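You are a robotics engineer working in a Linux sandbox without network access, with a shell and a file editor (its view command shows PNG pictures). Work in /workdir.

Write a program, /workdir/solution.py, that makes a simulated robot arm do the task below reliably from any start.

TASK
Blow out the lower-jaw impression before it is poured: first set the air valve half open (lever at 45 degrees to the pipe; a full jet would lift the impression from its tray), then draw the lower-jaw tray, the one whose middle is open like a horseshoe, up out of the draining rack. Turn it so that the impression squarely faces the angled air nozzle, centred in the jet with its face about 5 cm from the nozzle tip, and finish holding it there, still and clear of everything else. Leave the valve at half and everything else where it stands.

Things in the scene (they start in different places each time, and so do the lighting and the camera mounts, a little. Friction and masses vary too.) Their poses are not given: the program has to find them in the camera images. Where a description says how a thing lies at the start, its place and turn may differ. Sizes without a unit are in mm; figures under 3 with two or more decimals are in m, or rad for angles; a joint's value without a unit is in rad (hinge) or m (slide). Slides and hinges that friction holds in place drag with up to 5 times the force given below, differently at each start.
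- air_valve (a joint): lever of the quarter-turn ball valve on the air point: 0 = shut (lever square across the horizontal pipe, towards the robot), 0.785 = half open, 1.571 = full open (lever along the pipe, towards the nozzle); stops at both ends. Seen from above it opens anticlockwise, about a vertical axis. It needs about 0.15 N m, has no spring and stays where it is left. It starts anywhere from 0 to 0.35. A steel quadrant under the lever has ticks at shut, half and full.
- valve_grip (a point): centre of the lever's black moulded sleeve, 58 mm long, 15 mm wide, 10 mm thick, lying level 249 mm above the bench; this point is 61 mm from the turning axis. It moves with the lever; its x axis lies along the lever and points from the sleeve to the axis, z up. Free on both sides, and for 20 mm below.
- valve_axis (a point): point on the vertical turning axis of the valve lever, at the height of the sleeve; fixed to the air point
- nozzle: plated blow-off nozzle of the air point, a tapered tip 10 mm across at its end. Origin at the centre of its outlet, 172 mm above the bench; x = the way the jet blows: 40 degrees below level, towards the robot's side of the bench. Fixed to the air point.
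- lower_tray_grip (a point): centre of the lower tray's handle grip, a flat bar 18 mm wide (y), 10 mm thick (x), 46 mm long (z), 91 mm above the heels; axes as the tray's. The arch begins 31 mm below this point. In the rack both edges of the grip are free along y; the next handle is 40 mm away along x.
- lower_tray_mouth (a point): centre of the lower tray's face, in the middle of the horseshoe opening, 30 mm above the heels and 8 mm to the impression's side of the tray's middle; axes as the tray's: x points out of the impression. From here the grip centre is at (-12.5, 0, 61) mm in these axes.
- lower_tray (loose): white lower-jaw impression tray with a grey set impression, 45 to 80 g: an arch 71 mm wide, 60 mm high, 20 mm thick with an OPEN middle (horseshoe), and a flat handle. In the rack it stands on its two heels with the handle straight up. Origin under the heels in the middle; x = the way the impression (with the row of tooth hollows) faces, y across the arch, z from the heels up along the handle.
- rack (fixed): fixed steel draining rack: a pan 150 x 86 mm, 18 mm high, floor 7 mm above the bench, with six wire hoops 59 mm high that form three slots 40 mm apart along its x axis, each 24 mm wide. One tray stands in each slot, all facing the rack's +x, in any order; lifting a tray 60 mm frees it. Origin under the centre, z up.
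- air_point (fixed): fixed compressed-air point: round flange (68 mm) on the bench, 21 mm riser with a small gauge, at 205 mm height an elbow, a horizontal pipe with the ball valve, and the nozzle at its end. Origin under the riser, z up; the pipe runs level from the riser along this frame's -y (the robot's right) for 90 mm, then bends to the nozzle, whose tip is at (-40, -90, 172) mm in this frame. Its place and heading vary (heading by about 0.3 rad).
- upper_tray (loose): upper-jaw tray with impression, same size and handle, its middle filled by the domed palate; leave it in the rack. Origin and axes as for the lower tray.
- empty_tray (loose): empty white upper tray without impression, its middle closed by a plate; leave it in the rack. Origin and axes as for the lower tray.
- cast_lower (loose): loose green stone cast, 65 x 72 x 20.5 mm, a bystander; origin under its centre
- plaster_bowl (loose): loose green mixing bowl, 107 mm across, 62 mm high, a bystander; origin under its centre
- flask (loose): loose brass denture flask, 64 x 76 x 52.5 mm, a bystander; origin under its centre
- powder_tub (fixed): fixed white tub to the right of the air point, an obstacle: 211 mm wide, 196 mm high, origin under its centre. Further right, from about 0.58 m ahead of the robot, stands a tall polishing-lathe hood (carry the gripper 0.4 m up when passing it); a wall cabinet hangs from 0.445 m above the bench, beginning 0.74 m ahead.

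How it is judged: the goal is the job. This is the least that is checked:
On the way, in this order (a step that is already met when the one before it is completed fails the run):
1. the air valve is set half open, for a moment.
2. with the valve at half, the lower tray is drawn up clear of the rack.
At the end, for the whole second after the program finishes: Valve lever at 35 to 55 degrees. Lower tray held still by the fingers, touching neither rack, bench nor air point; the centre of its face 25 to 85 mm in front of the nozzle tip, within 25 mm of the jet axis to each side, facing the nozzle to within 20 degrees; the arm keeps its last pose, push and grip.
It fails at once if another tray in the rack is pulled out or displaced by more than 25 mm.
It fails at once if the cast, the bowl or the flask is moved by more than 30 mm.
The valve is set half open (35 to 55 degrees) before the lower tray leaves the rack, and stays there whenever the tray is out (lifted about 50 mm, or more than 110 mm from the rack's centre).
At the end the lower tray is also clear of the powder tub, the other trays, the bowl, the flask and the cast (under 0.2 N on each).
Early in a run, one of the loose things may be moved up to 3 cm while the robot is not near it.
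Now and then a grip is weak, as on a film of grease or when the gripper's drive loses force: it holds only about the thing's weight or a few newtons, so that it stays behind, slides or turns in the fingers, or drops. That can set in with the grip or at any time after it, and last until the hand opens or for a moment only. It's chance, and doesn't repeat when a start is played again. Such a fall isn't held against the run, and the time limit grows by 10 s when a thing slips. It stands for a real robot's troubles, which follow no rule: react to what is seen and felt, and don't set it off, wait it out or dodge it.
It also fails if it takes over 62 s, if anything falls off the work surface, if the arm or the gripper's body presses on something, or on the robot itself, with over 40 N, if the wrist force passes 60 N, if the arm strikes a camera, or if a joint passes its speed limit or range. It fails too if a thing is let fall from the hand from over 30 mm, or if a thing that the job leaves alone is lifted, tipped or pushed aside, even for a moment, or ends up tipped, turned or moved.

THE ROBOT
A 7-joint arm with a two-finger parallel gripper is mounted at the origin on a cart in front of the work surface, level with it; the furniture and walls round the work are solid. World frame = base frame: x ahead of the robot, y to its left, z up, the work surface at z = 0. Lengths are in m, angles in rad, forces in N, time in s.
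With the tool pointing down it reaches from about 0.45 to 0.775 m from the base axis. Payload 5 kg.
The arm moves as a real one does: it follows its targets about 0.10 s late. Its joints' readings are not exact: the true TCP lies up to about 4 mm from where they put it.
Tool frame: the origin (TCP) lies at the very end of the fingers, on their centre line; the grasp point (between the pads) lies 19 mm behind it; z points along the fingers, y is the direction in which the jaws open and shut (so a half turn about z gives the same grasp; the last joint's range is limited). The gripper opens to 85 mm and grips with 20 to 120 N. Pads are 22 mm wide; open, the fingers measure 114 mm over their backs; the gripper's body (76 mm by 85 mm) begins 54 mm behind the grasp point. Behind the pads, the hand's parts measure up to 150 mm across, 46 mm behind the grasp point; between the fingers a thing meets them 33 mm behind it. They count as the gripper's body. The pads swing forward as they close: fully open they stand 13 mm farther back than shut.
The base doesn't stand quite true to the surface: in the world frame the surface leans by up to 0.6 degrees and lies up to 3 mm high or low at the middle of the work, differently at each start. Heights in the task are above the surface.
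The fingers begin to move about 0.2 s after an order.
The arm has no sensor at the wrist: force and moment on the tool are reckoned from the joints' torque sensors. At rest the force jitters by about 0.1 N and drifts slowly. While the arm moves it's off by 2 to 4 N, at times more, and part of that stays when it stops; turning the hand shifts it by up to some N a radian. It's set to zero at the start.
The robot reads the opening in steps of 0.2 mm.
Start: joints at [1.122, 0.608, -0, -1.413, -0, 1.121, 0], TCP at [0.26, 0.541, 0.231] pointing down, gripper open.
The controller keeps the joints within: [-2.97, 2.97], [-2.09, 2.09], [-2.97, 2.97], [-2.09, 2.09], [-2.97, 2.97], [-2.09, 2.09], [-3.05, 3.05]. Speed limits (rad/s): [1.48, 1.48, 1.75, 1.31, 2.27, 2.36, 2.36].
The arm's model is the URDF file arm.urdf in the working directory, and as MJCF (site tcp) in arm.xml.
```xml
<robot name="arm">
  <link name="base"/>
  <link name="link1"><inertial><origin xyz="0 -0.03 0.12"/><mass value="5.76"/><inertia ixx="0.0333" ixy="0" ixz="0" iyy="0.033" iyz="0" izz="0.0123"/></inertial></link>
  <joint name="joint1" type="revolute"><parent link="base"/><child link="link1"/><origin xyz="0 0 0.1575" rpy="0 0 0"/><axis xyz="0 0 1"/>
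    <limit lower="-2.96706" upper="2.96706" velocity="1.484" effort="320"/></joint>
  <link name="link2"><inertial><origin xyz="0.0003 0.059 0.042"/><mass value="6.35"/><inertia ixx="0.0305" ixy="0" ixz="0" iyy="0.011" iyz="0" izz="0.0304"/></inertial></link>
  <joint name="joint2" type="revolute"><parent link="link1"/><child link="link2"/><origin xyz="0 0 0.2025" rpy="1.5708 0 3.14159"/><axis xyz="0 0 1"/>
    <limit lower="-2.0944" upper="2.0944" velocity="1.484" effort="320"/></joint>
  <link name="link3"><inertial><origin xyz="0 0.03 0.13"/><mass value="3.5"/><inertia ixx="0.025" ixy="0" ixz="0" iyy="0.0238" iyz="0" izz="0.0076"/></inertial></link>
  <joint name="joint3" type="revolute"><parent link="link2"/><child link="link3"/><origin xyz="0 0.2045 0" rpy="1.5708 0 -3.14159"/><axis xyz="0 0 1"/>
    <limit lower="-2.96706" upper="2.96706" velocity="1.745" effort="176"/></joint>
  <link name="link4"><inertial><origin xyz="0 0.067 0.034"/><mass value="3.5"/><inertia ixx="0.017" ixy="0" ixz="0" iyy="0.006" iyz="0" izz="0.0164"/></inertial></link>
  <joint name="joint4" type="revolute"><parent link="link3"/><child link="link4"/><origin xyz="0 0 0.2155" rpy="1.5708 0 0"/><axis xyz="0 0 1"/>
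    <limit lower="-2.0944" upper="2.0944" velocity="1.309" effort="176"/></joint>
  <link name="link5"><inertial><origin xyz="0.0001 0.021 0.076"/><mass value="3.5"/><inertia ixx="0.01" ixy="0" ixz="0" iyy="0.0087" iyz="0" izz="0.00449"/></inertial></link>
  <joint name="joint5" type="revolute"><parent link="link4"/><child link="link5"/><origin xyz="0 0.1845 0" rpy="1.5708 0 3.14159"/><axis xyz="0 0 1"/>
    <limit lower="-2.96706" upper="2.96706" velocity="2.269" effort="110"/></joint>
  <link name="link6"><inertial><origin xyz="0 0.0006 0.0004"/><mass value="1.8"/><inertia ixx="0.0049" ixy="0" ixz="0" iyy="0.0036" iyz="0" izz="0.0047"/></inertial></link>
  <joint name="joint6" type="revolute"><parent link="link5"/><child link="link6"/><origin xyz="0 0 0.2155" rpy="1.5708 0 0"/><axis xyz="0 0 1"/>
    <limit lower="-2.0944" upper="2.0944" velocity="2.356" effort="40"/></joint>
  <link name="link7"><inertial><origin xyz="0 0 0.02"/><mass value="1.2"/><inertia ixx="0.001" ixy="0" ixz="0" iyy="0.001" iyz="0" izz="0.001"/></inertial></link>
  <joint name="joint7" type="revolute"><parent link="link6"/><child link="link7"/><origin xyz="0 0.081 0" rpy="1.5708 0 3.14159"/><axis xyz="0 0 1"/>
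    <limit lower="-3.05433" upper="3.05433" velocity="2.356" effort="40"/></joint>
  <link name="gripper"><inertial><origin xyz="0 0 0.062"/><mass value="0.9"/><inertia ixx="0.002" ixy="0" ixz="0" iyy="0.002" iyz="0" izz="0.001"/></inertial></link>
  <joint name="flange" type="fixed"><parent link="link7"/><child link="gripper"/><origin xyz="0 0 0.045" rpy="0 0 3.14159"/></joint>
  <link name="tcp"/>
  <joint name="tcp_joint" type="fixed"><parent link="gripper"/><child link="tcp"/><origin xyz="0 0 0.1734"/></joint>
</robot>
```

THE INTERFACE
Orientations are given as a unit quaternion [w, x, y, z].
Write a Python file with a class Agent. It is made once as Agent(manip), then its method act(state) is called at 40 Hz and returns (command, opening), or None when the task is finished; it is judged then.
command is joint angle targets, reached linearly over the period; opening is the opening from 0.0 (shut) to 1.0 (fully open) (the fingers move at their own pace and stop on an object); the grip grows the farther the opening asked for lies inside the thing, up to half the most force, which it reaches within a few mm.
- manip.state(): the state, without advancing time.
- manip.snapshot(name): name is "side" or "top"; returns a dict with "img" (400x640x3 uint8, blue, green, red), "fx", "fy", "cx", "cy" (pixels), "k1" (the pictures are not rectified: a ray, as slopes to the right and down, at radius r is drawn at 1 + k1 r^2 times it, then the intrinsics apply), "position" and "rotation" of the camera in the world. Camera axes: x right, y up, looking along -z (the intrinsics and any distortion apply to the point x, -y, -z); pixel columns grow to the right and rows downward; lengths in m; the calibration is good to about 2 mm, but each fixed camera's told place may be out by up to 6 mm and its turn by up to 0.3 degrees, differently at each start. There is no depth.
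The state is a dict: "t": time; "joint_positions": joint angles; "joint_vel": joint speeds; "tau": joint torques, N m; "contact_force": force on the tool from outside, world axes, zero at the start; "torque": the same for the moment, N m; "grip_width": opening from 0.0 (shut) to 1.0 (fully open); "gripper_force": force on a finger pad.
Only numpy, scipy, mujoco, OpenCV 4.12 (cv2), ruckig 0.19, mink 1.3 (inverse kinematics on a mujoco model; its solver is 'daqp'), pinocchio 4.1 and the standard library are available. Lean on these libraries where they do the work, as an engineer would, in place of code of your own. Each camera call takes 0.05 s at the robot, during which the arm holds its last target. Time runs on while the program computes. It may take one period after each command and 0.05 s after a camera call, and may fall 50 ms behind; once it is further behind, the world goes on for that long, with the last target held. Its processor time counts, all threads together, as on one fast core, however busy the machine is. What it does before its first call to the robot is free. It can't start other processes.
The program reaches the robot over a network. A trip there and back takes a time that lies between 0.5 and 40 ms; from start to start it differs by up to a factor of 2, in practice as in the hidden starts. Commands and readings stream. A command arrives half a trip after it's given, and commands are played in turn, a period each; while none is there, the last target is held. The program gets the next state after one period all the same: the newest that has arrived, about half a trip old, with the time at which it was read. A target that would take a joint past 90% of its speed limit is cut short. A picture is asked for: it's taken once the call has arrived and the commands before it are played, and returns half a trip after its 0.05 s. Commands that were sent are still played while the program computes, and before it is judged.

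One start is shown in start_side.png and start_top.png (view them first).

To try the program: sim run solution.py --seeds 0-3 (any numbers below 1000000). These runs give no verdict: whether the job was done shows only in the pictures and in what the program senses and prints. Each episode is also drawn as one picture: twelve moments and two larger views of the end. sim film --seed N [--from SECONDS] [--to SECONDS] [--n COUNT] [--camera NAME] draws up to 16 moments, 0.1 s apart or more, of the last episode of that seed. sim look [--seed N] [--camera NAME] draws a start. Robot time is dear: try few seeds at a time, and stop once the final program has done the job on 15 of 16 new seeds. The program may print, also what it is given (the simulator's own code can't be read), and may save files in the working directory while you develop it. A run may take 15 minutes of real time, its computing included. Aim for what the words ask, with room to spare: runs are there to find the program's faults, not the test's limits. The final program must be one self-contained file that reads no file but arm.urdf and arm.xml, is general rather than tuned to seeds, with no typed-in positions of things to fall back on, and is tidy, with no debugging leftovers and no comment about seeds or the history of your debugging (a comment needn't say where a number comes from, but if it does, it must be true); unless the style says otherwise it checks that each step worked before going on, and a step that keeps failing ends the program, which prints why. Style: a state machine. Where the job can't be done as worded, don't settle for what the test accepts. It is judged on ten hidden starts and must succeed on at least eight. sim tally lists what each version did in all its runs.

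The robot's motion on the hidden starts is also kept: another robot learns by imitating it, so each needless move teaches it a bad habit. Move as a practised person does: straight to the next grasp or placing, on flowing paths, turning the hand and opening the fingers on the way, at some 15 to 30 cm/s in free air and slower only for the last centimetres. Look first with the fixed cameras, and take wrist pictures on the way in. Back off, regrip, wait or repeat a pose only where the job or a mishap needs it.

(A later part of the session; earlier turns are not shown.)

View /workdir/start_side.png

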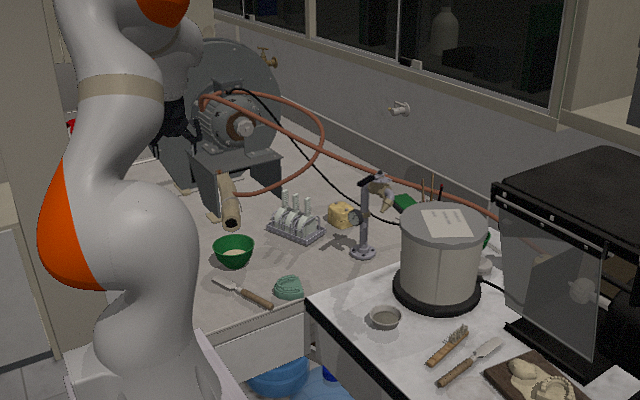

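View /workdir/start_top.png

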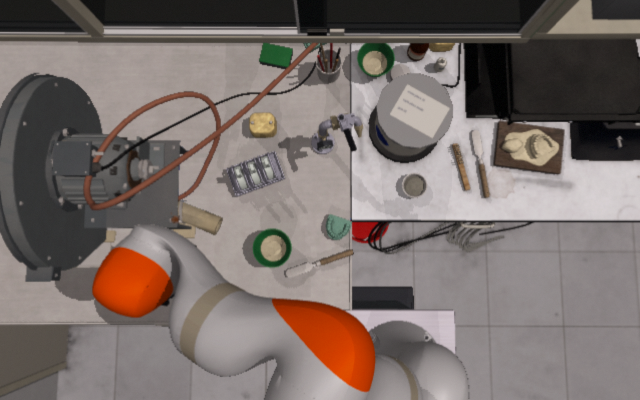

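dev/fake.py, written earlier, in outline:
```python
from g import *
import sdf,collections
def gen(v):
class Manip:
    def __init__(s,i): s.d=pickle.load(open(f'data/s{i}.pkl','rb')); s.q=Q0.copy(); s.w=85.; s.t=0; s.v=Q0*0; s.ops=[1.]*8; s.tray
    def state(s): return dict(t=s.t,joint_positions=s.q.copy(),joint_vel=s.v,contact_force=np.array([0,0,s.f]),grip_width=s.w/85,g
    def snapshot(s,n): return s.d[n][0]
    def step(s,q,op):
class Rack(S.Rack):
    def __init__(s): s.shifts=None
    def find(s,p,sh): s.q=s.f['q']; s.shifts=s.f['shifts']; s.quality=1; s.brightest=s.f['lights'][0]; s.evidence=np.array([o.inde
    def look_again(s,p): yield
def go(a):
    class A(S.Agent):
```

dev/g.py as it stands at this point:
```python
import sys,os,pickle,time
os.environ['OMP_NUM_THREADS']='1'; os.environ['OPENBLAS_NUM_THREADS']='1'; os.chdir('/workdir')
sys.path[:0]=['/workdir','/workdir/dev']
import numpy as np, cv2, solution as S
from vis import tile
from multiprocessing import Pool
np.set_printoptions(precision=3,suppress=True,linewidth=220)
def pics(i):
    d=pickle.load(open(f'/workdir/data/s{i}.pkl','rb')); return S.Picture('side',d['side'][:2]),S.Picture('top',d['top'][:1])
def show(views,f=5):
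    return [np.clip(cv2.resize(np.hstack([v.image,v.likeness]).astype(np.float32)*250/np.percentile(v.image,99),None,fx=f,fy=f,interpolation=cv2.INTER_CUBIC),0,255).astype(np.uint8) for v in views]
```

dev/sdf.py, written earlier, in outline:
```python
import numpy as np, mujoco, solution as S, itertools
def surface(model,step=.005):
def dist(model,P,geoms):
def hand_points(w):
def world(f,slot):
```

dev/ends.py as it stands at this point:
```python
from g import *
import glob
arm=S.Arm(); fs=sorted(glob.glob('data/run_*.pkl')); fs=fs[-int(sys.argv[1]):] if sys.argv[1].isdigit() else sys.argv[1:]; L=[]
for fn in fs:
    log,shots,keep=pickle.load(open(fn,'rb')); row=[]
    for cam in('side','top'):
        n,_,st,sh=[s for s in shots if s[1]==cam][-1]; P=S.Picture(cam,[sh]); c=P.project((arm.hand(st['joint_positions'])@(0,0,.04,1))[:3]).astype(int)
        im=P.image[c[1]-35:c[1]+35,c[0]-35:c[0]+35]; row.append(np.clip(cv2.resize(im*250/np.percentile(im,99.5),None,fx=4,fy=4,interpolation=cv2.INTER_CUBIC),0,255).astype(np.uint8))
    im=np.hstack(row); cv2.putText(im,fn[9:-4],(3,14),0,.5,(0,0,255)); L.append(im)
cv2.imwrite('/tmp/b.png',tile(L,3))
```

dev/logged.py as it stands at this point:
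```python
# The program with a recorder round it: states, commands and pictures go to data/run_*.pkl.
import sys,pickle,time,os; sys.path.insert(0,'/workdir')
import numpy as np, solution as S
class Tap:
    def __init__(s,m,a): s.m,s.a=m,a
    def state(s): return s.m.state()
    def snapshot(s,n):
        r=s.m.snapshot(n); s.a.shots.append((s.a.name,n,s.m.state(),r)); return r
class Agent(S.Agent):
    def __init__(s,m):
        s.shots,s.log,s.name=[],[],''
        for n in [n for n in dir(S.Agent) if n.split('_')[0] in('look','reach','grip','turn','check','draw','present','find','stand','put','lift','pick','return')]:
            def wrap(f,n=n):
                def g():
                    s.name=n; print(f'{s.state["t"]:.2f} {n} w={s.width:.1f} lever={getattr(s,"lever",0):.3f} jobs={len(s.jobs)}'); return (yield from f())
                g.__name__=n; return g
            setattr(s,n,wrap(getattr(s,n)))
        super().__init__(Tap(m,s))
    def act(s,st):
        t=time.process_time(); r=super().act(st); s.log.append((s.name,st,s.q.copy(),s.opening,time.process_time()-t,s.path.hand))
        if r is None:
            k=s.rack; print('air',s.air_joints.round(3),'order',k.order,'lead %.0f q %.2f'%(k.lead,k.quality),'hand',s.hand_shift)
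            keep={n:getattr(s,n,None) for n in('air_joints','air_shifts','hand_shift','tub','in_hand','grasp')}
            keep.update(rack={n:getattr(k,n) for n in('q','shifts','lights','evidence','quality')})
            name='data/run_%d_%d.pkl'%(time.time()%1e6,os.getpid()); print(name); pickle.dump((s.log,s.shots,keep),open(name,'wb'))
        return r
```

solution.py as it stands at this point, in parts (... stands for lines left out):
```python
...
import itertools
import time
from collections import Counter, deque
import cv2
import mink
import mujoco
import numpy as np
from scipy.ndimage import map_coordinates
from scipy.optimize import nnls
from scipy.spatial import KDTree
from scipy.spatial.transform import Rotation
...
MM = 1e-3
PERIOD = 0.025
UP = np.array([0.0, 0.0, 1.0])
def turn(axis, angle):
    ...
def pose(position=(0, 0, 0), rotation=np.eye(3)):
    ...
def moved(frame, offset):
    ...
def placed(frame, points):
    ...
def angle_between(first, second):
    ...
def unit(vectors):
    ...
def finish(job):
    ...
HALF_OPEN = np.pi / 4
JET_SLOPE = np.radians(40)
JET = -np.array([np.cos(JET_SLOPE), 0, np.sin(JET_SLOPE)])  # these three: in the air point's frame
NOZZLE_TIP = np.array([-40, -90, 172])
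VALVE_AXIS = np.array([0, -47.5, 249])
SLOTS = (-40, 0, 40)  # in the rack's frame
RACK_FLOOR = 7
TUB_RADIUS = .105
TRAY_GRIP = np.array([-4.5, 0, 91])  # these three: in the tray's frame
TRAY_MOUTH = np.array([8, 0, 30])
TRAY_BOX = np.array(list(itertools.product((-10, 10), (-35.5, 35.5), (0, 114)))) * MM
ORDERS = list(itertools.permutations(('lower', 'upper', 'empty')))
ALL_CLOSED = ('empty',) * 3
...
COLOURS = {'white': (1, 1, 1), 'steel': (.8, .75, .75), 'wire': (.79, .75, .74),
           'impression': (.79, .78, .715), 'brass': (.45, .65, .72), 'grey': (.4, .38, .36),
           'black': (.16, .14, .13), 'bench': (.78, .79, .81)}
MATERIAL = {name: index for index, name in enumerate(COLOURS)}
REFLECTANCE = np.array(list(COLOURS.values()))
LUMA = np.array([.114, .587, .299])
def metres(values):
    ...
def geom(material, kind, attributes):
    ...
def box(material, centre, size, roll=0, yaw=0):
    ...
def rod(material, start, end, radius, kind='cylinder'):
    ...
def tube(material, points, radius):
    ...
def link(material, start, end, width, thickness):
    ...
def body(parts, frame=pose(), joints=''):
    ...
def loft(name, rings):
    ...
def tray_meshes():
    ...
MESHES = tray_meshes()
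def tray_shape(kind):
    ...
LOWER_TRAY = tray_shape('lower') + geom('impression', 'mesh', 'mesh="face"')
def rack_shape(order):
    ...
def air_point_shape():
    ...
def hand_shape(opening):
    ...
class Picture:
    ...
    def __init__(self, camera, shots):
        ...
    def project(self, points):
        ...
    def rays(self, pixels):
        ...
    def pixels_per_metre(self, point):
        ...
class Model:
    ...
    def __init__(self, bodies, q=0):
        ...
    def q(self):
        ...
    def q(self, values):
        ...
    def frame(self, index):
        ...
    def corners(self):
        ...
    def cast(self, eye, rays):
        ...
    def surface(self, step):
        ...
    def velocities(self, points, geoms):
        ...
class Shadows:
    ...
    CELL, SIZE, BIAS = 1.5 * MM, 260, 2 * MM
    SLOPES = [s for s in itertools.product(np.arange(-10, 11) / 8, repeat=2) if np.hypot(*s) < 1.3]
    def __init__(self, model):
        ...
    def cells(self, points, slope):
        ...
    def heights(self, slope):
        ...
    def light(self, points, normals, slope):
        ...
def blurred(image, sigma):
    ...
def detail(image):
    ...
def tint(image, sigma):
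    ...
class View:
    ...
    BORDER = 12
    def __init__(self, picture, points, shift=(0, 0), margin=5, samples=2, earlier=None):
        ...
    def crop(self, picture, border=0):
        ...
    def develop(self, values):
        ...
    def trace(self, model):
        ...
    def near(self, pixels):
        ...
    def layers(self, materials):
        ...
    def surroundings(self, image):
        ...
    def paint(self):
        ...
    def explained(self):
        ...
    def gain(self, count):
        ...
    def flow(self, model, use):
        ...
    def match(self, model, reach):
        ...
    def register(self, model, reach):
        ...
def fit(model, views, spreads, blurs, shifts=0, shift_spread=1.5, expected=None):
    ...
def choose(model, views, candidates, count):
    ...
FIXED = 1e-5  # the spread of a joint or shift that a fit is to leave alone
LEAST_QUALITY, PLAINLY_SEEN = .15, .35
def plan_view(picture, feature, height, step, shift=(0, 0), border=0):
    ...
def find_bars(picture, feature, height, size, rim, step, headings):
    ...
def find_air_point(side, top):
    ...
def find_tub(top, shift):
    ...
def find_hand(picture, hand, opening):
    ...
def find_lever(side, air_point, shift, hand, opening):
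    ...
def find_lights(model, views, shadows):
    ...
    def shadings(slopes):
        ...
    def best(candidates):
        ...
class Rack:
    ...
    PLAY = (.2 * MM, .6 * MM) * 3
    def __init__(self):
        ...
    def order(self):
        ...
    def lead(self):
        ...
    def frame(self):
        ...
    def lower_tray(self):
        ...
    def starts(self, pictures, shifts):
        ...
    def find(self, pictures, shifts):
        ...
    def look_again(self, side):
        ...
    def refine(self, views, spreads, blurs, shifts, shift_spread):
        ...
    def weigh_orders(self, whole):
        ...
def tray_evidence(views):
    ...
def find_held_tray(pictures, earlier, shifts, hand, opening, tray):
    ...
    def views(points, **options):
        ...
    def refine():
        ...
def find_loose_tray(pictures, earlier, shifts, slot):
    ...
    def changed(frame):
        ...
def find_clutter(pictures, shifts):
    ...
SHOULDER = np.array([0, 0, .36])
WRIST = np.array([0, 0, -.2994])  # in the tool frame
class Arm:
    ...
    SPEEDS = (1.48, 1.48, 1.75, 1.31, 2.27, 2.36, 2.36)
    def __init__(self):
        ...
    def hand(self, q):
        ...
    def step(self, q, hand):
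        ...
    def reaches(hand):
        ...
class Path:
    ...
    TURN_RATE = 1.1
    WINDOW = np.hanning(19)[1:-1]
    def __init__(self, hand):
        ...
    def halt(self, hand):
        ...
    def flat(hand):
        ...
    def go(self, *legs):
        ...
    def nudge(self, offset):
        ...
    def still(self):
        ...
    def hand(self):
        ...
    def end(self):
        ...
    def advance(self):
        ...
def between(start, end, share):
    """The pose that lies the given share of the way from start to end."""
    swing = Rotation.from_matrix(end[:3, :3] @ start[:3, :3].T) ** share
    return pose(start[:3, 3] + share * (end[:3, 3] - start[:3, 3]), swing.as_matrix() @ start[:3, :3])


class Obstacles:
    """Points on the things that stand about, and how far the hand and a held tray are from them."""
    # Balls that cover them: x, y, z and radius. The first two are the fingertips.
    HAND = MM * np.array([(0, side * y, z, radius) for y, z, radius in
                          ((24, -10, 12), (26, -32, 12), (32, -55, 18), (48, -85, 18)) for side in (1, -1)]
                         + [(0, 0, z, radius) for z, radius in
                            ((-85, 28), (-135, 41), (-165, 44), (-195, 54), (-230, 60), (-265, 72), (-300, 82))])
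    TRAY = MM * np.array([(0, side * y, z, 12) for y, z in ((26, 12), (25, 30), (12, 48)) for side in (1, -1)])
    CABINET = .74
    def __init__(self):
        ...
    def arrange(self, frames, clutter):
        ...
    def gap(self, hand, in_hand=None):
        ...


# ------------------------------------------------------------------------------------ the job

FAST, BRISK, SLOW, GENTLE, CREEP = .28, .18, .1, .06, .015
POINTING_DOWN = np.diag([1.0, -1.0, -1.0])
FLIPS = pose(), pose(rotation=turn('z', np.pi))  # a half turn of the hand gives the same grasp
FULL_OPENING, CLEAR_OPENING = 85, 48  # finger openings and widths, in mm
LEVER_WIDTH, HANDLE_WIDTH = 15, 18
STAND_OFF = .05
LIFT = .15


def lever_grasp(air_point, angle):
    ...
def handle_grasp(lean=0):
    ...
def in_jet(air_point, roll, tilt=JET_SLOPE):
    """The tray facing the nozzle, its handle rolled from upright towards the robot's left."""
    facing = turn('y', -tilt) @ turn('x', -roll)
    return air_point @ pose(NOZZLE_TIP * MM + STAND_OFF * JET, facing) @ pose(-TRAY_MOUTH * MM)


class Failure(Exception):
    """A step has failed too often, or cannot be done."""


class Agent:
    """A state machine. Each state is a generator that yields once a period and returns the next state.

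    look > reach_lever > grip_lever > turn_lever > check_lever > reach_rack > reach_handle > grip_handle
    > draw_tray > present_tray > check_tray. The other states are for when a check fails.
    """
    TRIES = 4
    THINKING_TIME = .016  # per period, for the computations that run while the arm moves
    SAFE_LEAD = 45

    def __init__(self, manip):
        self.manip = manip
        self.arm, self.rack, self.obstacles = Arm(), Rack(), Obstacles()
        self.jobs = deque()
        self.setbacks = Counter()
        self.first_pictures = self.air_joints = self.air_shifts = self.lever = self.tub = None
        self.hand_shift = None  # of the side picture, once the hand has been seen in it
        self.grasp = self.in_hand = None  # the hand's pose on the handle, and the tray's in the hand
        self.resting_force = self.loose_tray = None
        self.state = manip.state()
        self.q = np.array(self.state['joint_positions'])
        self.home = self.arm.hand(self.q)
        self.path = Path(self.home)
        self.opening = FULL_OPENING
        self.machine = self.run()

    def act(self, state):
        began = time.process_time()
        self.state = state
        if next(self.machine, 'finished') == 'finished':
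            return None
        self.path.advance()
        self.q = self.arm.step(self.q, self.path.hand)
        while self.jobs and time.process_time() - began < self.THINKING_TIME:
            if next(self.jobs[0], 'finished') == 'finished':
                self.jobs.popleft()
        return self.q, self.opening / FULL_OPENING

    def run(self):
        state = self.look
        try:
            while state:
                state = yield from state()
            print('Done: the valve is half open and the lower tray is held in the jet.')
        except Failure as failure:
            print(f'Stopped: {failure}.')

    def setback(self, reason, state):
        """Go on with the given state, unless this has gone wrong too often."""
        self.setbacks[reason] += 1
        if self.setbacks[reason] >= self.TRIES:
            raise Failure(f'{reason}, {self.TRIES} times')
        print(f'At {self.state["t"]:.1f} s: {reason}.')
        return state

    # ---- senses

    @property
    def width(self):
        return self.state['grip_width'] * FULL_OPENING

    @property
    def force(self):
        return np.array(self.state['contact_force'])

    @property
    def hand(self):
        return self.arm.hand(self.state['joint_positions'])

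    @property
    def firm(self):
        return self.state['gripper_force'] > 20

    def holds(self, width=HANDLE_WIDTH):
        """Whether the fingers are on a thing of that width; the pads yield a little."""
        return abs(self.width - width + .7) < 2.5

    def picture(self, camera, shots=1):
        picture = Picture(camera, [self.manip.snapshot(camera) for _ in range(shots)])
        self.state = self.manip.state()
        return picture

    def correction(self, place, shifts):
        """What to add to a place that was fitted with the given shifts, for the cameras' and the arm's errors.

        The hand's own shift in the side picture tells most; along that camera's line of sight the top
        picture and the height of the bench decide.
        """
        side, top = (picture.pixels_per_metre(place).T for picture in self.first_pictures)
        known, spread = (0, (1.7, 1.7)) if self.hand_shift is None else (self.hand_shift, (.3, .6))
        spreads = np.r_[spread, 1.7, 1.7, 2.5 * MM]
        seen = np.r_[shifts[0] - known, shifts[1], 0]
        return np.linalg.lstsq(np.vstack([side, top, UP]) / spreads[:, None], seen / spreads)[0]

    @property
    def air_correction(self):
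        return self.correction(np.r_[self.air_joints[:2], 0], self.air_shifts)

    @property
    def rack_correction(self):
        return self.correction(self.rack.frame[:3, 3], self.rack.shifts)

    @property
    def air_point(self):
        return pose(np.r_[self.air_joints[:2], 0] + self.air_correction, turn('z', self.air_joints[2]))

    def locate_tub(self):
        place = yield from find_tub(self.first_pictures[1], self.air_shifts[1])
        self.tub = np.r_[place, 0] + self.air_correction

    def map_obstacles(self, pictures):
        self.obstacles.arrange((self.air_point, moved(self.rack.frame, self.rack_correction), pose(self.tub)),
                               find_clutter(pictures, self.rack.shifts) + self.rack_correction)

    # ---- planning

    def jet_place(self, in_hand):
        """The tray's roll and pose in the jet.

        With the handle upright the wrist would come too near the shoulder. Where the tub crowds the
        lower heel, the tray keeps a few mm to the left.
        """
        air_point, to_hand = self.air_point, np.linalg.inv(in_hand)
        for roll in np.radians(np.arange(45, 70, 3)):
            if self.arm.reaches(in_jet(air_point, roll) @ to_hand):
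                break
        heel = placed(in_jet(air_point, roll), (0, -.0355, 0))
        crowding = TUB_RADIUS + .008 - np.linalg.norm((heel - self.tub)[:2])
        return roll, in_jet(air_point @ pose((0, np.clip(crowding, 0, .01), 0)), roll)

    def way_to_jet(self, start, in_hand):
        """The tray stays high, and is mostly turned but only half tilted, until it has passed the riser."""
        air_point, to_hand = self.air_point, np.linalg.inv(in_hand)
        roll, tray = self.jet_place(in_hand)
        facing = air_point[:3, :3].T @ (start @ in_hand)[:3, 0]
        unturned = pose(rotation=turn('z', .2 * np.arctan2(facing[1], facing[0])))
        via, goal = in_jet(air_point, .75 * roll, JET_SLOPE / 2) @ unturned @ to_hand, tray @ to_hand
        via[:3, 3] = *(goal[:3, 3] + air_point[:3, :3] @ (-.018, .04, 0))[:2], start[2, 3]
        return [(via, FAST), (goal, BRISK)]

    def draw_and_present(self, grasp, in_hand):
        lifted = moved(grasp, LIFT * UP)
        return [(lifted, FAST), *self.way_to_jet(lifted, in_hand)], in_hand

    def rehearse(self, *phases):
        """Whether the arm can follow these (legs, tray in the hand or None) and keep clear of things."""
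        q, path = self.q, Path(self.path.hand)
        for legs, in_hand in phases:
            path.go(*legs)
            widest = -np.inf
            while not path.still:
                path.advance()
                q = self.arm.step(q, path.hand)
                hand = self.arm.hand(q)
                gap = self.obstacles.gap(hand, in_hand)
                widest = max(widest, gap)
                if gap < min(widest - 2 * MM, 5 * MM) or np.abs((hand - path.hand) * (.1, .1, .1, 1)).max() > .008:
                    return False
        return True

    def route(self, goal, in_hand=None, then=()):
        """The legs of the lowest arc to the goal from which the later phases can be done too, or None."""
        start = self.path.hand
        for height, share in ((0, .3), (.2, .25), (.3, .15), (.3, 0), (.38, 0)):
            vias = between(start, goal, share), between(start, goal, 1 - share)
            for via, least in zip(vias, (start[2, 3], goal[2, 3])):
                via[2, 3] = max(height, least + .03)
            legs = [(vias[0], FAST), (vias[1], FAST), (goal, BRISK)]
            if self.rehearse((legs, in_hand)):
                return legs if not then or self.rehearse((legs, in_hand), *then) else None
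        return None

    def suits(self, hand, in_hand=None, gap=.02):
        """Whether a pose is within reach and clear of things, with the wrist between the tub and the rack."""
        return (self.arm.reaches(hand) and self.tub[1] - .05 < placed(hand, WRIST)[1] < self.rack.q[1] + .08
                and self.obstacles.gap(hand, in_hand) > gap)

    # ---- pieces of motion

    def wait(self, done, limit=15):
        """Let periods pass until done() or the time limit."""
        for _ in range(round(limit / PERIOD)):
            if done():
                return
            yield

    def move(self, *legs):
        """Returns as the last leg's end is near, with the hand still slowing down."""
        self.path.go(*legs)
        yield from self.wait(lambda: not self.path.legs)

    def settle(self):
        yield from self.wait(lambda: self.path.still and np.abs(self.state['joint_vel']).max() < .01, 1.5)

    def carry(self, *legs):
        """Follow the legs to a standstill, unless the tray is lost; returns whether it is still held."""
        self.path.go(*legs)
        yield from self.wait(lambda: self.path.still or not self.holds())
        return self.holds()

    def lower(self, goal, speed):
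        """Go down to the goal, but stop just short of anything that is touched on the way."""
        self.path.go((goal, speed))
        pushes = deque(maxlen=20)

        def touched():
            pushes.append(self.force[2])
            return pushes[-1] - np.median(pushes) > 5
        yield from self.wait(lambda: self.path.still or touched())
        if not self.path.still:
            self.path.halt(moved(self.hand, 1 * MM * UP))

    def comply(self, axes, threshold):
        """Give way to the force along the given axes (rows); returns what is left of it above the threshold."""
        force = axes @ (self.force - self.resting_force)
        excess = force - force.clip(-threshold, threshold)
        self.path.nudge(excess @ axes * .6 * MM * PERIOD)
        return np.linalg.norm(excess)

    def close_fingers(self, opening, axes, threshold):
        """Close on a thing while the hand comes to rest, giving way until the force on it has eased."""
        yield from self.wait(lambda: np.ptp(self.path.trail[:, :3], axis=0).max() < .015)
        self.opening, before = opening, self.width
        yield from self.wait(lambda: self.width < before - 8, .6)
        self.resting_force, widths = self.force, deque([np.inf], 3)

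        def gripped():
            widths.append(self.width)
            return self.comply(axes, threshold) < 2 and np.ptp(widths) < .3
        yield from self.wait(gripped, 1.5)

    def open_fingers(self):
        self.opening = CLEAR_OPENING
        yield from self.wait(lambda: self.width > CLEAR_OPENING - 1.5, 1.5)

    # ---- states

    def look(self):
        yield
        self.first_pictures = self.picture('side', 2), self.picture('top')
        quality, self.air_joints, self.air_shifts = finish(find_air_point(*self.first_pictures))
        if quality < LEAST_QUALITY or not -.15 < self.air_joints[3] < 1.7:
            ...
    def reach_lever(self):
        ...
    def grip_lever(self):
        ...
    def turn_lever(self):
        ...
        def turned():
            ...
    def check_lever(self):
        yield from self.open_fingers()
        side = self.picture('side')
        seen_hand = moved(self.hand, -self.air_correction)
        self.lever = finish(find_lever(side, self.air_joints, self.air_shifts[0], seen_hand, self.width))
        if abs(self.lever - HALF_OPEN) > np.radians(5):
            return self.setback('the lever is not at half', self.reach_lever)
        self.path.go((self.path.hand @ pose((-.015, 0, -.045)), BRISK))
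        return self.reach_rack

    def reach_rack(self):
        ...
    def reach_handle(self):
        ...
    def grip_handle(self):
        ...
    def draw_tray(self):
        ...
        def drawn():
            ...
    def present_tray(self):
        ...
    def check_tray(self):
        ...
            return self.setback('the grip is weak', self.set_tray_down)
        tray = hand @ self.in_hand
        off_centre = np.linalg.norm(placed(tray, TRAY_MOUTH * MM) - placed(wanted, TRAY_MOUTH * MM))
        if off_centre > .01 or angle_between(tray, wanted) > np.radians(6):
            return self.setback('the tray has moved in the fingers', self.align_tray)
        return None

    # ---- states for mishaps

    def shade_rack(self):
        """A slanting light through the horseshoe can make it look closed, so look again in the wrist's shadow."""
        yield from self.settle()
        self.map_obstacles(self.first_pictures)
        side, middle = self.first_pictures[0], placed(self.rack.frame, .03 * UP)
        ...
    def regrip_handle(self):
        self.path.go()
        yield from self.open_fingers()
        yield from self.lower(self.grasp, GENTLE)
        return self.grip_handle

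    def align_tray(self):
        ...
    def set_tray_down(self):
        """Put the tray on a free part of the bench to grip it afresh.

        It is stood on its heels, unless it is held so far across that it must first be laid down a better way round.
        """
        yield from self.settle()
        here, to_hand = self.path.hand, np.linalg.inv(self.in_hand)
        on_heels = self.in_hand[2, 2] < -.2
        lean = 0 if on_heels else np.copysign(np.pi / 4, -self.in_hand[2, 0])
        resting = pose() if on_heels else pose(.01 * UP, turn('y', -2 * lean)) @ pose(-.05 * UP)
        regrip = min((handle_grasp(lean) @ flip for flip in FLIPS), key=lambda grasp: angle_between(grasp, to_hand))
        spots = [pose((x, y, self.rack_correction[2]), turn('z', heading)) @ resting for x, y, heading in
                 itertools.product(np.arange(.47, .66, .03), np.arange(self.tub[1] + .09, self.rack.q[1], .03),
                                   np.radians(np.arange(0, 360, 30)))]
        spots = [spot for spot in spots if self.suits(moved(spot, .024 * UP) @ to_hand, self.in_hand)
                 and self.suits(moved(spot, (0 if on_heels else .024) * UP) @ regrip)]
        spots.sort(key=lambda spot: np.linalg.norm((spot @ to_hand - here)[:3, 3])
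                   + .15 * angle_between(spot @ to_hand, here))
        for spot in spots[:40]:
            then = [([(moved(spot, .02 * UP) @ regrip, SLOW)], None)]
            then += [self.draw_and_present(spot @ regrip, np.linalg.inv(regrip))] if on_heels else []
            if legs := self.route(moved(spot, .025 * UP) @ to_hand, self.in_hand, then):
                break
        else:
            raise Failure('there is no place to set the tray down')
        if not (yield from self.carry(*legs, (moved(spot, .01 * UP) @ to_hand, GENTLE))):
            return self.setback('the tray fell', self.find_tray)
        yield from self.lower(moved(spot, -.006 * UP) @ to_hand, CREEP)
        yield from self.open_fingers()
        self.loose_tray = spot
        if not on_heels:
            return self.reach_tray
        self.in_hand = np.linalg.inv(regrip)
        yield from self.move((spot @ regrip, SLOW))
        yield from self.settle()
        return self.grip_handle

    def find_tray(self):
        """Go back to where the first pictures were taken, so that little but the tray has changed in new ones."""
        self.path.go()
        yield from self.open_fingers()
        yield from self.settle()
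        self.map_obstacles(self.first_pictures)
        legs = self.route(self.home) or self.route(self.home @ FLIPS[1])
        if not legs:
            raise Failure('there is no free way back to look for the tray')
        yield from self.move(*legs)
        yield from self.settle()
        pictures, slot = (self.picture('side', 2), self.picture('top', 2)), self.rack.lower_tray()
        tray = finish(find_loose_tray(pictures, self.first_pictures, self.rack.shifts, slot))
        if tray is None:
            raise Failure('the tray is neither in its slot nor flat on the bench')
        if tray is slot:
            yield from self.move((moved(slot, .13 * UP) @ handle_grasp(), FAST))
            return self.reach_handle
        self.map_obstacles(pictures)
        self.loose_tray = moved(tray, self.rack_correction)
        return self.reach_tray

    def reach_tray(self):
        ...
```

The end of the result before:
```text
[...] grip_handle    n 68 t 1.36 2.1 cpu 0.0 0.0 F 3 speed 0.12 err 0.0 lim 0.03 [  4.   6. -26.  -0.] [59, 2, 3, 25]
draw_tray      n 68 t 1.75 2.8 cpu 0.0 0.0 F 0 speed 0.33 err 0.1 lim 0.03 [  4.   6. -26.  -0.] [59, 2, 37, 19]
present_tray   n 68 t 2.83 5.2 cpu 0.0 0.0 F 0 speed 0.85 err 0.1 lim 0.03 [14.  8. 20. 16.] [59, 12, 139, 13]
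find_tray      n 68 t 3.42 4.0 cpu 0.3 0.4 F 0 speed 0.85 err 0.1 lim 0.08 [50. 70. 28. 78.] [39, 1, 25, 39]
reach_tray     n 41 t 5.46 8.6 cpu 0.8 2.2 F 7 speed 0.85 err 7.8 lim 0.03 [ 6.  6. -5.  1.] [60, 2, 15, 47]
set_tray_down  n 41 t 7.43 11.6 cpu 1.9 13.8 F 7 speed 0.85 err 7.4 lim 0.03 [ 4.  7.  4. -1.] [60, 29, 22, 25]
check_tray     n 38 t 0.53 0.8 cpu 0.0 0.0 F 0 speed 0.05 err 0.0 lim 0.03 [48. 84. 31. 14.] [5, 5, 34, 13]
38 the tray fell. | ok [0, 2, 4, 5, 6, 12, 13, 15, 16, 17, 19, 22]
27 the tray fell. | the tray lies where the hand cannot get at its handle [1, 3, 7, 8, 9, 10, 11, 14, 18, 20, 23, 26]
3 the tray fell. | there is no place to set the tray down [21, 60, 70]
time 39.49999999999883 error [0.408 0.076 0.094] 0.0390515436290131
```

```bash
cd /workdir/dev && export OMP_NUM_THREADS=1 && cat > v19.py <<'E'
from fake import *
f0=S.Agent.reach_tray; IM=[]
def reach_tray(s):
    T=s.loose_tray; txt=[]
    for lean in np.radians((45,60,72,90,105,120,135))*np.sign(T[2,0]):
        g=T@S.handle_grasp(lean); g=S.moved(g,max(0,.002-g[2,3]+.011*abs(g[2,0]))*S.UP); w=S.placed(g,S.WRIST)
        txt.append('%3.0f/%3.0f%s'%(np.linalg.norm(w-S.SHOULDER)*1e3,s.obstacles.gap(g)*1e3,'*' if s.suits(g,gap=.005) else ' '))
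    print('grip rel air',S.placed(np.linalg.inv(s.air_point)@T,S.TRAY_GRIP*1e-3)[:2],S.placed(T,S.TRAY_GRIP*1e-3)[:2],'up' if T[2,0]>0 else 'dn',*txt); raise S.Failure('x')
    yield
S.Agent.reach_tray=reach_tray
Pool(4).map(go,[(i,i%3,'drop') for i in (1,3,7,8,9,10,11,14,18,20,23,26,28,30,31,32)])
E
python v19.py
```

```text
grip rel air [-0.173 -0.02 ] [0.393 0.208] up 546/ -9  505/ -8  478/ -7  448/ -4  439/ -4  444/ -5  465/ -3 
grip rel air [-0.063 -0.147] [0.593 0.109] dn 651/-70  626/-49  613/-49  605/-36  610/-50  625/-15  649/ -4 
grip rel air [-0.055 -0.12 ] [0.551 0.102] dn 455/  1  475/ -1  504/ -1  564/-57  621/-63  679/-53  735/-46 
grip rel air [-0.183  0.045] [0.468 0.323] up 673/-16  634/-14  606/-16  572/-17  555/-14  550/-13  559/-20 
grip rel air [-0.148 -0.075] [0.475 0.261] up 402/ -8  433/ -7  472/ -6  545/ -7  611/-29  677/-69  738/-61 
grip rel air [-0.09  -0.007] [0.543 0.2  ] dn 626/-69  601/-46  588/-46  582/ -6  588/ -2  605/ 14* 630/ -6 
grip rel air [-0.091 -0.034] [0.485 0.191] up 710/-26  650/-28  600/-14  525/ -7  468/ -6  423/ 23  398/ 20 
grip rel air [-0.066 -0.198] [0.515 0.033] up 577/-16  548/-15  531/-10  519/  1  522/-47  538/-42  564/-13 
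grip rel air [-0.192 -0.12 ] [0.394 0.163] up 270/-21  303/ -6  348/  5  430/ -2  503/ -9  574/-31  639/-61 
grip rel air [-0.216 -0.026] [0.425 0.152] up 327/-14  349/ -7  384/ -3  455/ -3  520/ -8  585/ -6  647/ -8 
grip rel air [-0.026 -0.062] [0.581 0.173] up 731/-70  687/-44  653/-37  609/-57  581/-20  566/ -9  565/  4 
grip rel air [-0.202 -0.03 ] [0.423 0.198] dn 529/-11  499/ -6  482/  0  471/ 10* 477/ 14* 496/ 14* 525/-14 
grip rel air [-0.057 -0.034] [0.607 0.213] dn 828/-67  770/-40  721/-50  646/-34  588/-21  541/ 13* 511/ 15*
grip rel air [-0.095 -0.135] [0.481 0.08 ] dn 363/ 20  387/ 23  422/ 24  491/-30  555/-65  619/-70  680/-53 
grip rel air [-0.005 -0.059] [0.677 0.201] dn 917/-216  853/-158  797/-105  709/-55  637/-34  573/ -3  526/ -3 
grip rel air [-0.183  0.246] [0.375 0.408] dn 588/-14  567/-14  558/-14  558/-13  570/-13  593/-14  623/-15
```

```bash
cd /workdir && export OMP_NUM_THREADS=1 && python - <<'E'
s=open('solution.py').read()
def rep(a,b,new):
    global s
    i=s.index(a); j=s.index(b,i) if b else len(s); s=s[:i]+new+s[j:]
def sub(a,b):
    global s
    assert s.count(a)==1,a; s=s.replace(a,b)
sub("((24, -10, 12), (26, -32, 12), (32, -55, 18), (48, -85, 18))","((19, -10, 12), (20, -32, 12), (26, -55, 18), (44, -85, 17))")
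sub("FULL_OPENING, CLEAR_OPENING = 85, 48  #","FULL_OPENING, CLEAR_OPENING, NARROW_OPENING = 85, 48, 34  #")
rep("    def open_fingers(self):","    # ---- states\n",'''    def open_fingers(self, opening):
        self.opening = opening
        yield from self.wait(lambda: self.width > opening - 1.5, 1.5)

''')
s=s.replace("yield from self.open_fingers()\n        side =","yield from self.open_fingers(CLEAR_OPENING)\n        side =").replace("self.open_fingers()","self.open_fingers(NARROW_OPENING)")
rep("        spots = [pose((x, y, self.rack_correction[2])","            then = [([(moved(spot, .02",'''        places = np.mgrid[.47:.66:.02, self.tub[1] + .09:self.rack.q[1]:.02].reshape(2, -1).T
        places = places[np.linalg.norm(places - here[:2, 3], axis=1).argsort()]
        bench, spots = self.rack_correction[2], []
        for heading in np.radians(np.arange(0, 360, 20)):
            free = (spot for spot in (pose((*place, bench), turn('z', heading)) @ resting for place in places)
                    if self.suits(moved(spot, .024 * UP) @ to_hand, self.in_hand)
                    and self.suits(moved(spot, (0 if on_heels else .024) * UP) @ regrip))
            spots += itertools.islice(free, 1)
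        spots.sort(key=lambda spot: np.linalg.norm((spot @ to_hand - here)[:3, 3])
                   + .15 * angle_between(spot @ to_hand, here))
        for spot in spots:
''')
sub("        if tray is slot:\n","        if tray is slot:\n            self.opening = CLEAR_OPENING\n")
open('solution.py','w').write(s)
E
python dev/fake.py drop 60 | tail -12; python dev/fake.py turn 8 | tail -5
```

```text
reach_handle   n 68 t 0.93 1.0 cpu 0.0 0.0 F 0 speed 0.53 err 0.1 lim 0.60 [ 44.  44.  26. 102.] [15, 3, 65, 13]
grip_handle    n 68 t 1.27 1.8 cpu 0.0 0.0 F 3 speed 0.12 err 0.0 lim 0.03 [  2.   6. -26.  -0.] [13, 2, 3, 4]
draw_tray      n 68 t 1.82 2.8 cpu 0.0 0.0 F 0 speed 0.33 err 0.1 lim 0.03 [ -1.   6. -26.  -0.] [13, 2, 37, 13]
present_tray   n 68 t 2.94 5.2 cpu 0.0 0.0 F 0 speed 0.85 err 0.5 lim 0.03 [ 9.  9. 20. 17.] [37, 29, 139, 13]
find_tray      n 68 t 3.42 4.0 cpu 0.3 0.4 F 0 speed 0.85 err 0.1 lim 0.08 [55. 74. 33. 81.] [39, 1, 25, 39]
reach_tray     n 43 t 5.56 8.7 cpu 0.7 1.1 F 7 speed 0.85 err 7.8 lim 0.03 [-3.  6. -6. -1.] [13, 2, 15, 126]
set_tray_down  n 43 t 7.51 12.3 cpu 2.2 7.3 F 7 speed 0.85 err 4.6 lim 0.03 [-1.  5.  3. -1.] [13, 37, 44, 48]
check_tray     n 41 t 0.54 0.9 cpu 0.0 0.0 F 0 speed 0.07 err 0.0 lim 0.03 [47. 84. 31. 14.] [15, 15, 34, 13]
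41 the tray fell. | ok [0, 2, 4, 5, 6, 12, 13, 15, 16, 17, 19, 21]
25 the tray fell. | the tray lies where the hand cannot get at its handle [1, 3, 7, 8, 9, 10, 11, 14, 18, 20, 23, 26]
2 the tray fell. | there is no place to set the tray down [38, 70]
time 38.97499999999886 error [1.132 0.085 0.097] 0.03857878288637928
present_tray   n 19 t 4.21 4.5 cpu 0.0 0.0 F 0 speed 0.85 err 0.2 lim 0.08 [22. 44. 20. 12.] [65, 4, 139, 49]
check_tray     n 19 t 1.10 1.3 cpu 0.0 0.0 F 0 speed 0.04 err 0.0 lim 0.09 [47. 84. 31. 10.] [49, 139, 34, 49]
set_tray_down  n 19 t 4.65 5.0 cpu 1.2 1.9 F 7 speed 0.85 err 1.9 lim 0.08 [20. 21. 18. -1.] [7, 4, 25, 34]
19 the tray has moved in the fingers. | ok [0, 1, 2, 3, 4, 5, 6, 7, 25, 34, 49, 60]
time 19.974999999999934 error [0.014 3.669 0.034] 0.013779806388746702
```

```bash
cd /workdir && export OMP_NUM_THREADS=1 && cat > dev/v20.py <<'E'
from g import *
import sdf
B=S.Obstacles.HAND
for w in (34,17):
    P=sdf.surface(S.Model(S.body(S.hand_shape(w))),.003); d=(np.linalg.norm(P[:,None]-B[:,:3],axis=2)-B[:,3]).min(1)
    for z in range(0,-200,-12):
        k=np.nonzero((P[:,2]*1e3<=z)&(P[:,2]*1e3>z-12))[0]; j=k[d[k].argmax()]; print(w,z,(d[j]*1e3).round(),(P[j]*1e3).round())
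E
python dev/v20.py
```

```text
34 0 3.0 [-11. -24.  -1.]
34 -12 4.0 [ -7. -30. -21.]
34 -24 1.0 [ -7. -30. -27.]
34 -36 8.0 [-13. -47. -46.]
34 -48 10.0 [-13. -51. -58.]
34 -60 12.0 [-13. -52. -60.]
34 -72 5.0 [-13.  58. -74.]
34 -84 9.0 [-13. -65. -94.]
34 -96 11.0 [-13. -66. -97.]
34 -108 7.0 [ -12.  -38. -108.]
34 -120 -3.0 [ -26.   26. -126.]
34 -132 -4.0 [ -26.   26. -137.]
34 -144 -3.0 [  33.  -16. -147.]
34 -156 -6.0 [  37.    0. -158.]
34 -168 -8.0 [  37.   -4. -168.]
34 -180 -6.0 [  46.    0. -185.]
34 -192 -7.0 [  46.   -0. -200.]
17 0 5.0 [-11.  -8.  -2.]
17 -12 6.0 [-11.  -8. -23.]
17 -24 5.0 [-11.  -8. -25.]
17 -36 7.0 [-17. -11. -44.]
17 -48 5.0 [-13.  45. -58.]
17 -60 9.0 [-13.  48. -63.]
17 -72 3.0 [-13. -60. -84.]
17 -84 8.0 [-13.  64. -91.]
17 -96 7.0 [ -12.  -38. -106.]
17 -108 7.0 [ -12.  -38. -108.]
17 -120 -3.0 [ -26.   26. -126.]
17 -132 -4.0 [ -26.   26. -137.]
17 -144 -3.0 [  33.  -16. -147.]
17 -156 -6.0 [  37.    0. -158.]
17 -168 -8.0 [  37.   -4. -168.]
17 -180 -6.0 [  46.    0. -185.]
17 -192 -7.0 [  46.   -0. -200.]
```

```bash
cd /workdir && export OMP_NUM_THREADS=1 && python - <<'E'
s=open('solution.py').read()
i=s.index("    HAND = MM * np.array("); j=s.index("    TRAY = MM * np.array(")
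s=s[:i]+'''    HAND = MM * np.array([(0, side * y, z, radius) for y, z, radius in
                          ((19, -10, 13), (19, -30, 14), (16, -52, 19), (38, -57, 20), (50, -88, 22), (22, -98, 24))
                          for side in (1, -1)]
                         + [(0, 0, -z, radius) for z, radius in
                            ((135, 39), (165, 42), (195, 52), (230, 60), (265, 72), (300, 82))])
'''+s[j:]
open('solution.py','w').write(s)
E
python dev/v20.py | awk '{printf "%s ",$3}'; echo; python dev/fake.py drop 30 | tail -9; python dev/fake.py turn 8 | tail -3
sim run dev/logged.py --seeds 30,56,74 | grep -v "w=.*jobs"; python dev/ends.py 3
```

View /tmp/b.png

```text
2.0 2.0 -0.0 3.0 1.0 6.0 9.0 4.0 1.0 3.0 -1.0 -2.0 -1.0 -4.0 -6.0 -4.0 -5.0 4.0 4.0 2.0 1.0 -0.0 6.0 9.0 4.0 1.0 3.0 -1.0 -2.0 -1.0 -4.0 -6.0 -4.0 -5.0 
present_tray   n 40 t 2.75 4.9 cpu 0.0 0.0 F 0 speed 0.85 err 0.1 lim 0.03 [24. 12. 20. 17.] [16, 25, 139, 13]
find_tray      n 40 t 3.47 4.0 cpu 0.3 0.4 F 0 speed 0.85 err 0.1 lim 0.08 [58. 74. 33. 94.] [15, 1, 25, 16]
reach_tray     n 21 t 5.55 8.4 cpu 0.6 1.1 F 7 speed 0.85 err 7.8 lim 0.03 [ 7.  6.  0. -1.] [60, 2, 17, 60]
set_tray_down  n 21 t 7.41 10.7 cpu 2.3 6.0 F 7 speed 0.85 err 5.6 lim 0.03 [ 4.  8.  3. -1.] [60, 29, 22, 126]
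check_tray     n 20 t 0.55 0.9 cpu 0.0 0.0 F 0 speed 0.07 err 0.0 lim 0.03 [47. 84. 31. 14.] [27, 27, 25, 13]
20 the tray fell. | ok [0, 2, 4, 5, 6, 12, 13, 15, 16, 17, 19, 21]
19 the tray fell. | the tray lies where the hand cannot get at its handle [1, 3, 7, 8, 9, 10, 11, 14, 18, 20, 23, 26]
1 the tray fell. | there is no place to set the tray down [70]
time 38.97499999999886 error [1.131 0.089 0.106] 0.04281335446203947
set_tray_down  n 19 t 4.65 4.9 cpu 1.2 2.1 F 7 speed 0.85 err 2.7 lim 0.08 [20. 17. 18. -1.] [139, 6, 25, 34]
19 the tray has moved in the fingers. | ok [0, 1, 2, 3, 4, 5, 6, 7, 25, 34, 49, 60]
time 19.974999999999934 error [0.014 3.669 0.032] 0.01323924742800025
seed 30: stopped at 0.00 s: the program stopped with an error, or used up its computing time (0.0 s)
  peaks (forces smoothed over 0.04 s; joint_speed as a share of its limit): {'wrist_N': 0.0, 'joint_speed': 0.0}
  printed:
    Traceback (most recent call last):
      File "/workdir/dev/logged.py", line 20, in act
        t=time.process_time(); r=super().act(st); s.log.append((s.name,st,s.q.copy(),s.opening,time.process_time()-t,s.path.hand))
                                 ~~~~~~~~~~~^^^^
      File "/workdir/solution.py", line 1079, in act
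        if next(self.machine, 'finished') == 'finished':
           ~~~~^^^^^^^^^^^^^^^^^^^^^^^^^^
      File "/workdir/solution.py", line 1092, in run
        state = yield from state()
                ^^^^^^^^^^^^^^^^^^
      File "/workdir/dev/logged.py", line 15, in g
    TypeError: unsupported format string passed to NoneType.__format__
seed 56: stopped at 0.00 s: the program stopped with an error, or used up its computing time (0.0 s)
  peaks (forces smoothed over 0.04 s; joint_speed as a share of its limit): {'wrist_N': 0.0, 'joint_speed': 0.0}
  printed:
    Traceback (most recent call last):
      File "/workdir/dev/logged.py", line 20, in act
        t=time.process_time(); r=super().act(st); s.log.append((s.name,st,s.q.copy(),s.opening,time.process_time()-t,s.path.hand))
                                 ~~~~~~~~~~~^^^^
      File "/workdir/solution.py", line 1079, in act
        if next(self.machine, 'finished') == 'finished':
           ~~~~^^^^^^^^^^^^^^^^^^^^^^^^^^
      File "/workdir/solution.py", line 1092, in run
        state = yield from state()
                ^^^^^^^^^^^^^^^^^^
      File "/workdir/dev/logged.py", line 15, in g
    TypeError: unsupported format string passed to NoneType.__format__
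seed 74: stopped at 0.00 s: the program stopped with an error, or used up its computing time (0.0 s)
  peaks (forces smoothed over 0.04 s; joint_speed as a share of its limit): {'wrist_N': 0.0, 'joint_speed': 0.0}
  printed:
    Traceback (most recent call last):
      File "/workdir/dev/logged.py", line 20, in act
        t=time.process_time(); r=super().act(st); s.log.append((s.name,st,s.q.copy(),s.opening,time.process_time()-t,s.path.hand))
                                 ~~~~~~~~~~~^^^^
      File "/workdir/solution.py", line 1079, in act
        if next(self.machine, 'finished') == 'finished':
           ~~~~^^^^^^^^^^^^^^^^^^^^^^^^^^
      File "/workdir/solution.py", line 1092, in run
        state = yield from state()
                ^^^^^^^^^^^^^^^^^^
      File "/workdir/dev/logged.py", line 15, in g
    TypeError: unsupported format string passed to NoneType.__format__
3 run
```

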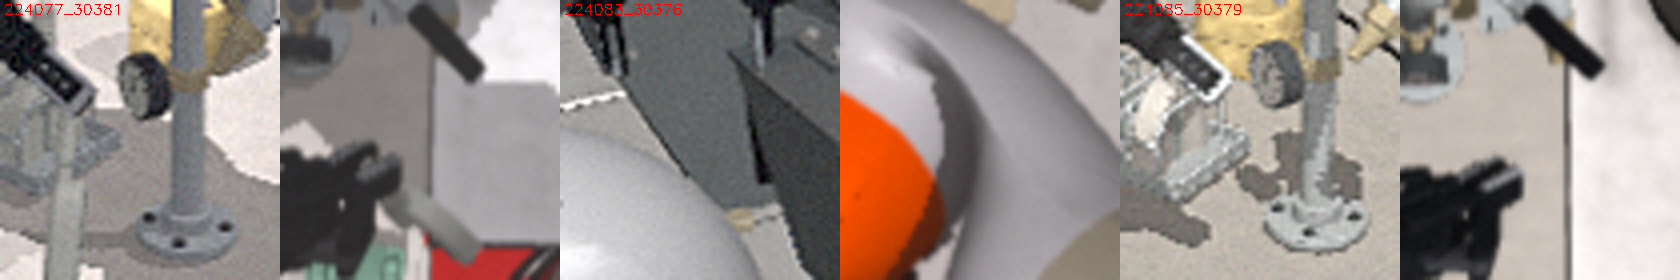

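```bash
cd /workdir && export OMP_NUM_THREADS=1 && python - <<'E'
s=open('dev/logged.py').read()
s=s.replace('{getattr(s,"lever",0):.3f}','{s.lever or 0:.3f}').replace("if n.split('_')[0] in('look','reach','grip','turn','check','draw','present','find','stand','put','lift','pick','return')]","if n=='look' or n=='set_tray_down' or n.split('_')[-1] in('lever','rack','handle','tray')]")
s=s.replace("'in_hand','grasp')","'in_hand','grasp','loose_tray')")
s=s.replace("s.name=n; print(","s.name=n; s.marks.append((n,s.in_hand,s.grasp,s.rack.evidence)); print(").replace("s.shots,s.log,s.name=[],[],''","s.shots,s.log,s.name,s.marks=[],[],'',[]").replace("keep.update(","keep.update(marks=s.marks,")
open('dev/logged.py','w').write(s)
E
sim run dev/logged.py --seeds 30,56,74 | grep -v "w=.*jobs"; python dev/ends.py 3
```

View /tmp/b.png

```text
seed 30: ran (16.89 s, 0.71 s of it while the program computed)
  peaks (forces smoothed over 0.04 s; joint_speed as a share of its limit): {'wrist_N': 19.56, 'joint_speed': 0.62}
  printed:
    At 6.2 s: the trays are hard to tell apart.
    Taking the likeliest tray; it leads by 76.
    Done: the valve is half open and the lower tray is held in the jet.
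    air [ 0.642  0.257 -0.094  0.213] order ('empty', 'lower', 'upper') lead 76 q 0.53 hand [-1.49809245 -0.8315401 ]
    data/run_226231_12353.pkl
seed 56: ran (19.32 s, 0.51 s of it while the program computed)
  peaks (forces smoothed over 0.04 s; joint_speed as a share of its limit): {'wrist_N': 15.48, 'joint_speed': 0.68}
  printed:
    At 6.2 s: the trays are hard to tell apart.
    Taking the likeliest tray; it leads by 18.
    At 9.9 s: the tray stayed behind.
    Done: the valve is half open and the lower tray is held in the jet.
    air [0.629 0.22  0.005 0.17 ] order ('upper', 'empty', 'lower') lead 18 q 0.59 hand [-0.0123171   0.33051582]
    data/run_226262_12354.pkl
seed 74: ran (17.87 s, 0.78 s of it while the program computed)
  peaks (forces smoothed over 0.04 s; joint_speed as a share of its limit): {'wrist_N': 16.18, 'joint_speed': 0.67}
  printed:
    At 6.5 s: the trays are hard to tell apart.
    Taking the likeliest tray; it leads by 61.
    Done: the valve is half open and the lower tray is held in the jet.
    air [0.595 0.231 0.001 0.121] order ('upper', 'lower', 'empty') lead 61 q 0.46 hand [ 1.94300547 -1.56169532]
    data/run_226235_12355.pkl
seed 30 drawn, picture: /workdir/pics/film_30_30.png
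seed 56 drawn, picture: /workdir/pics/film_30_56.png
seed 74 drawn, picture: /workdir/pics/film_30_74.png
3 run
```

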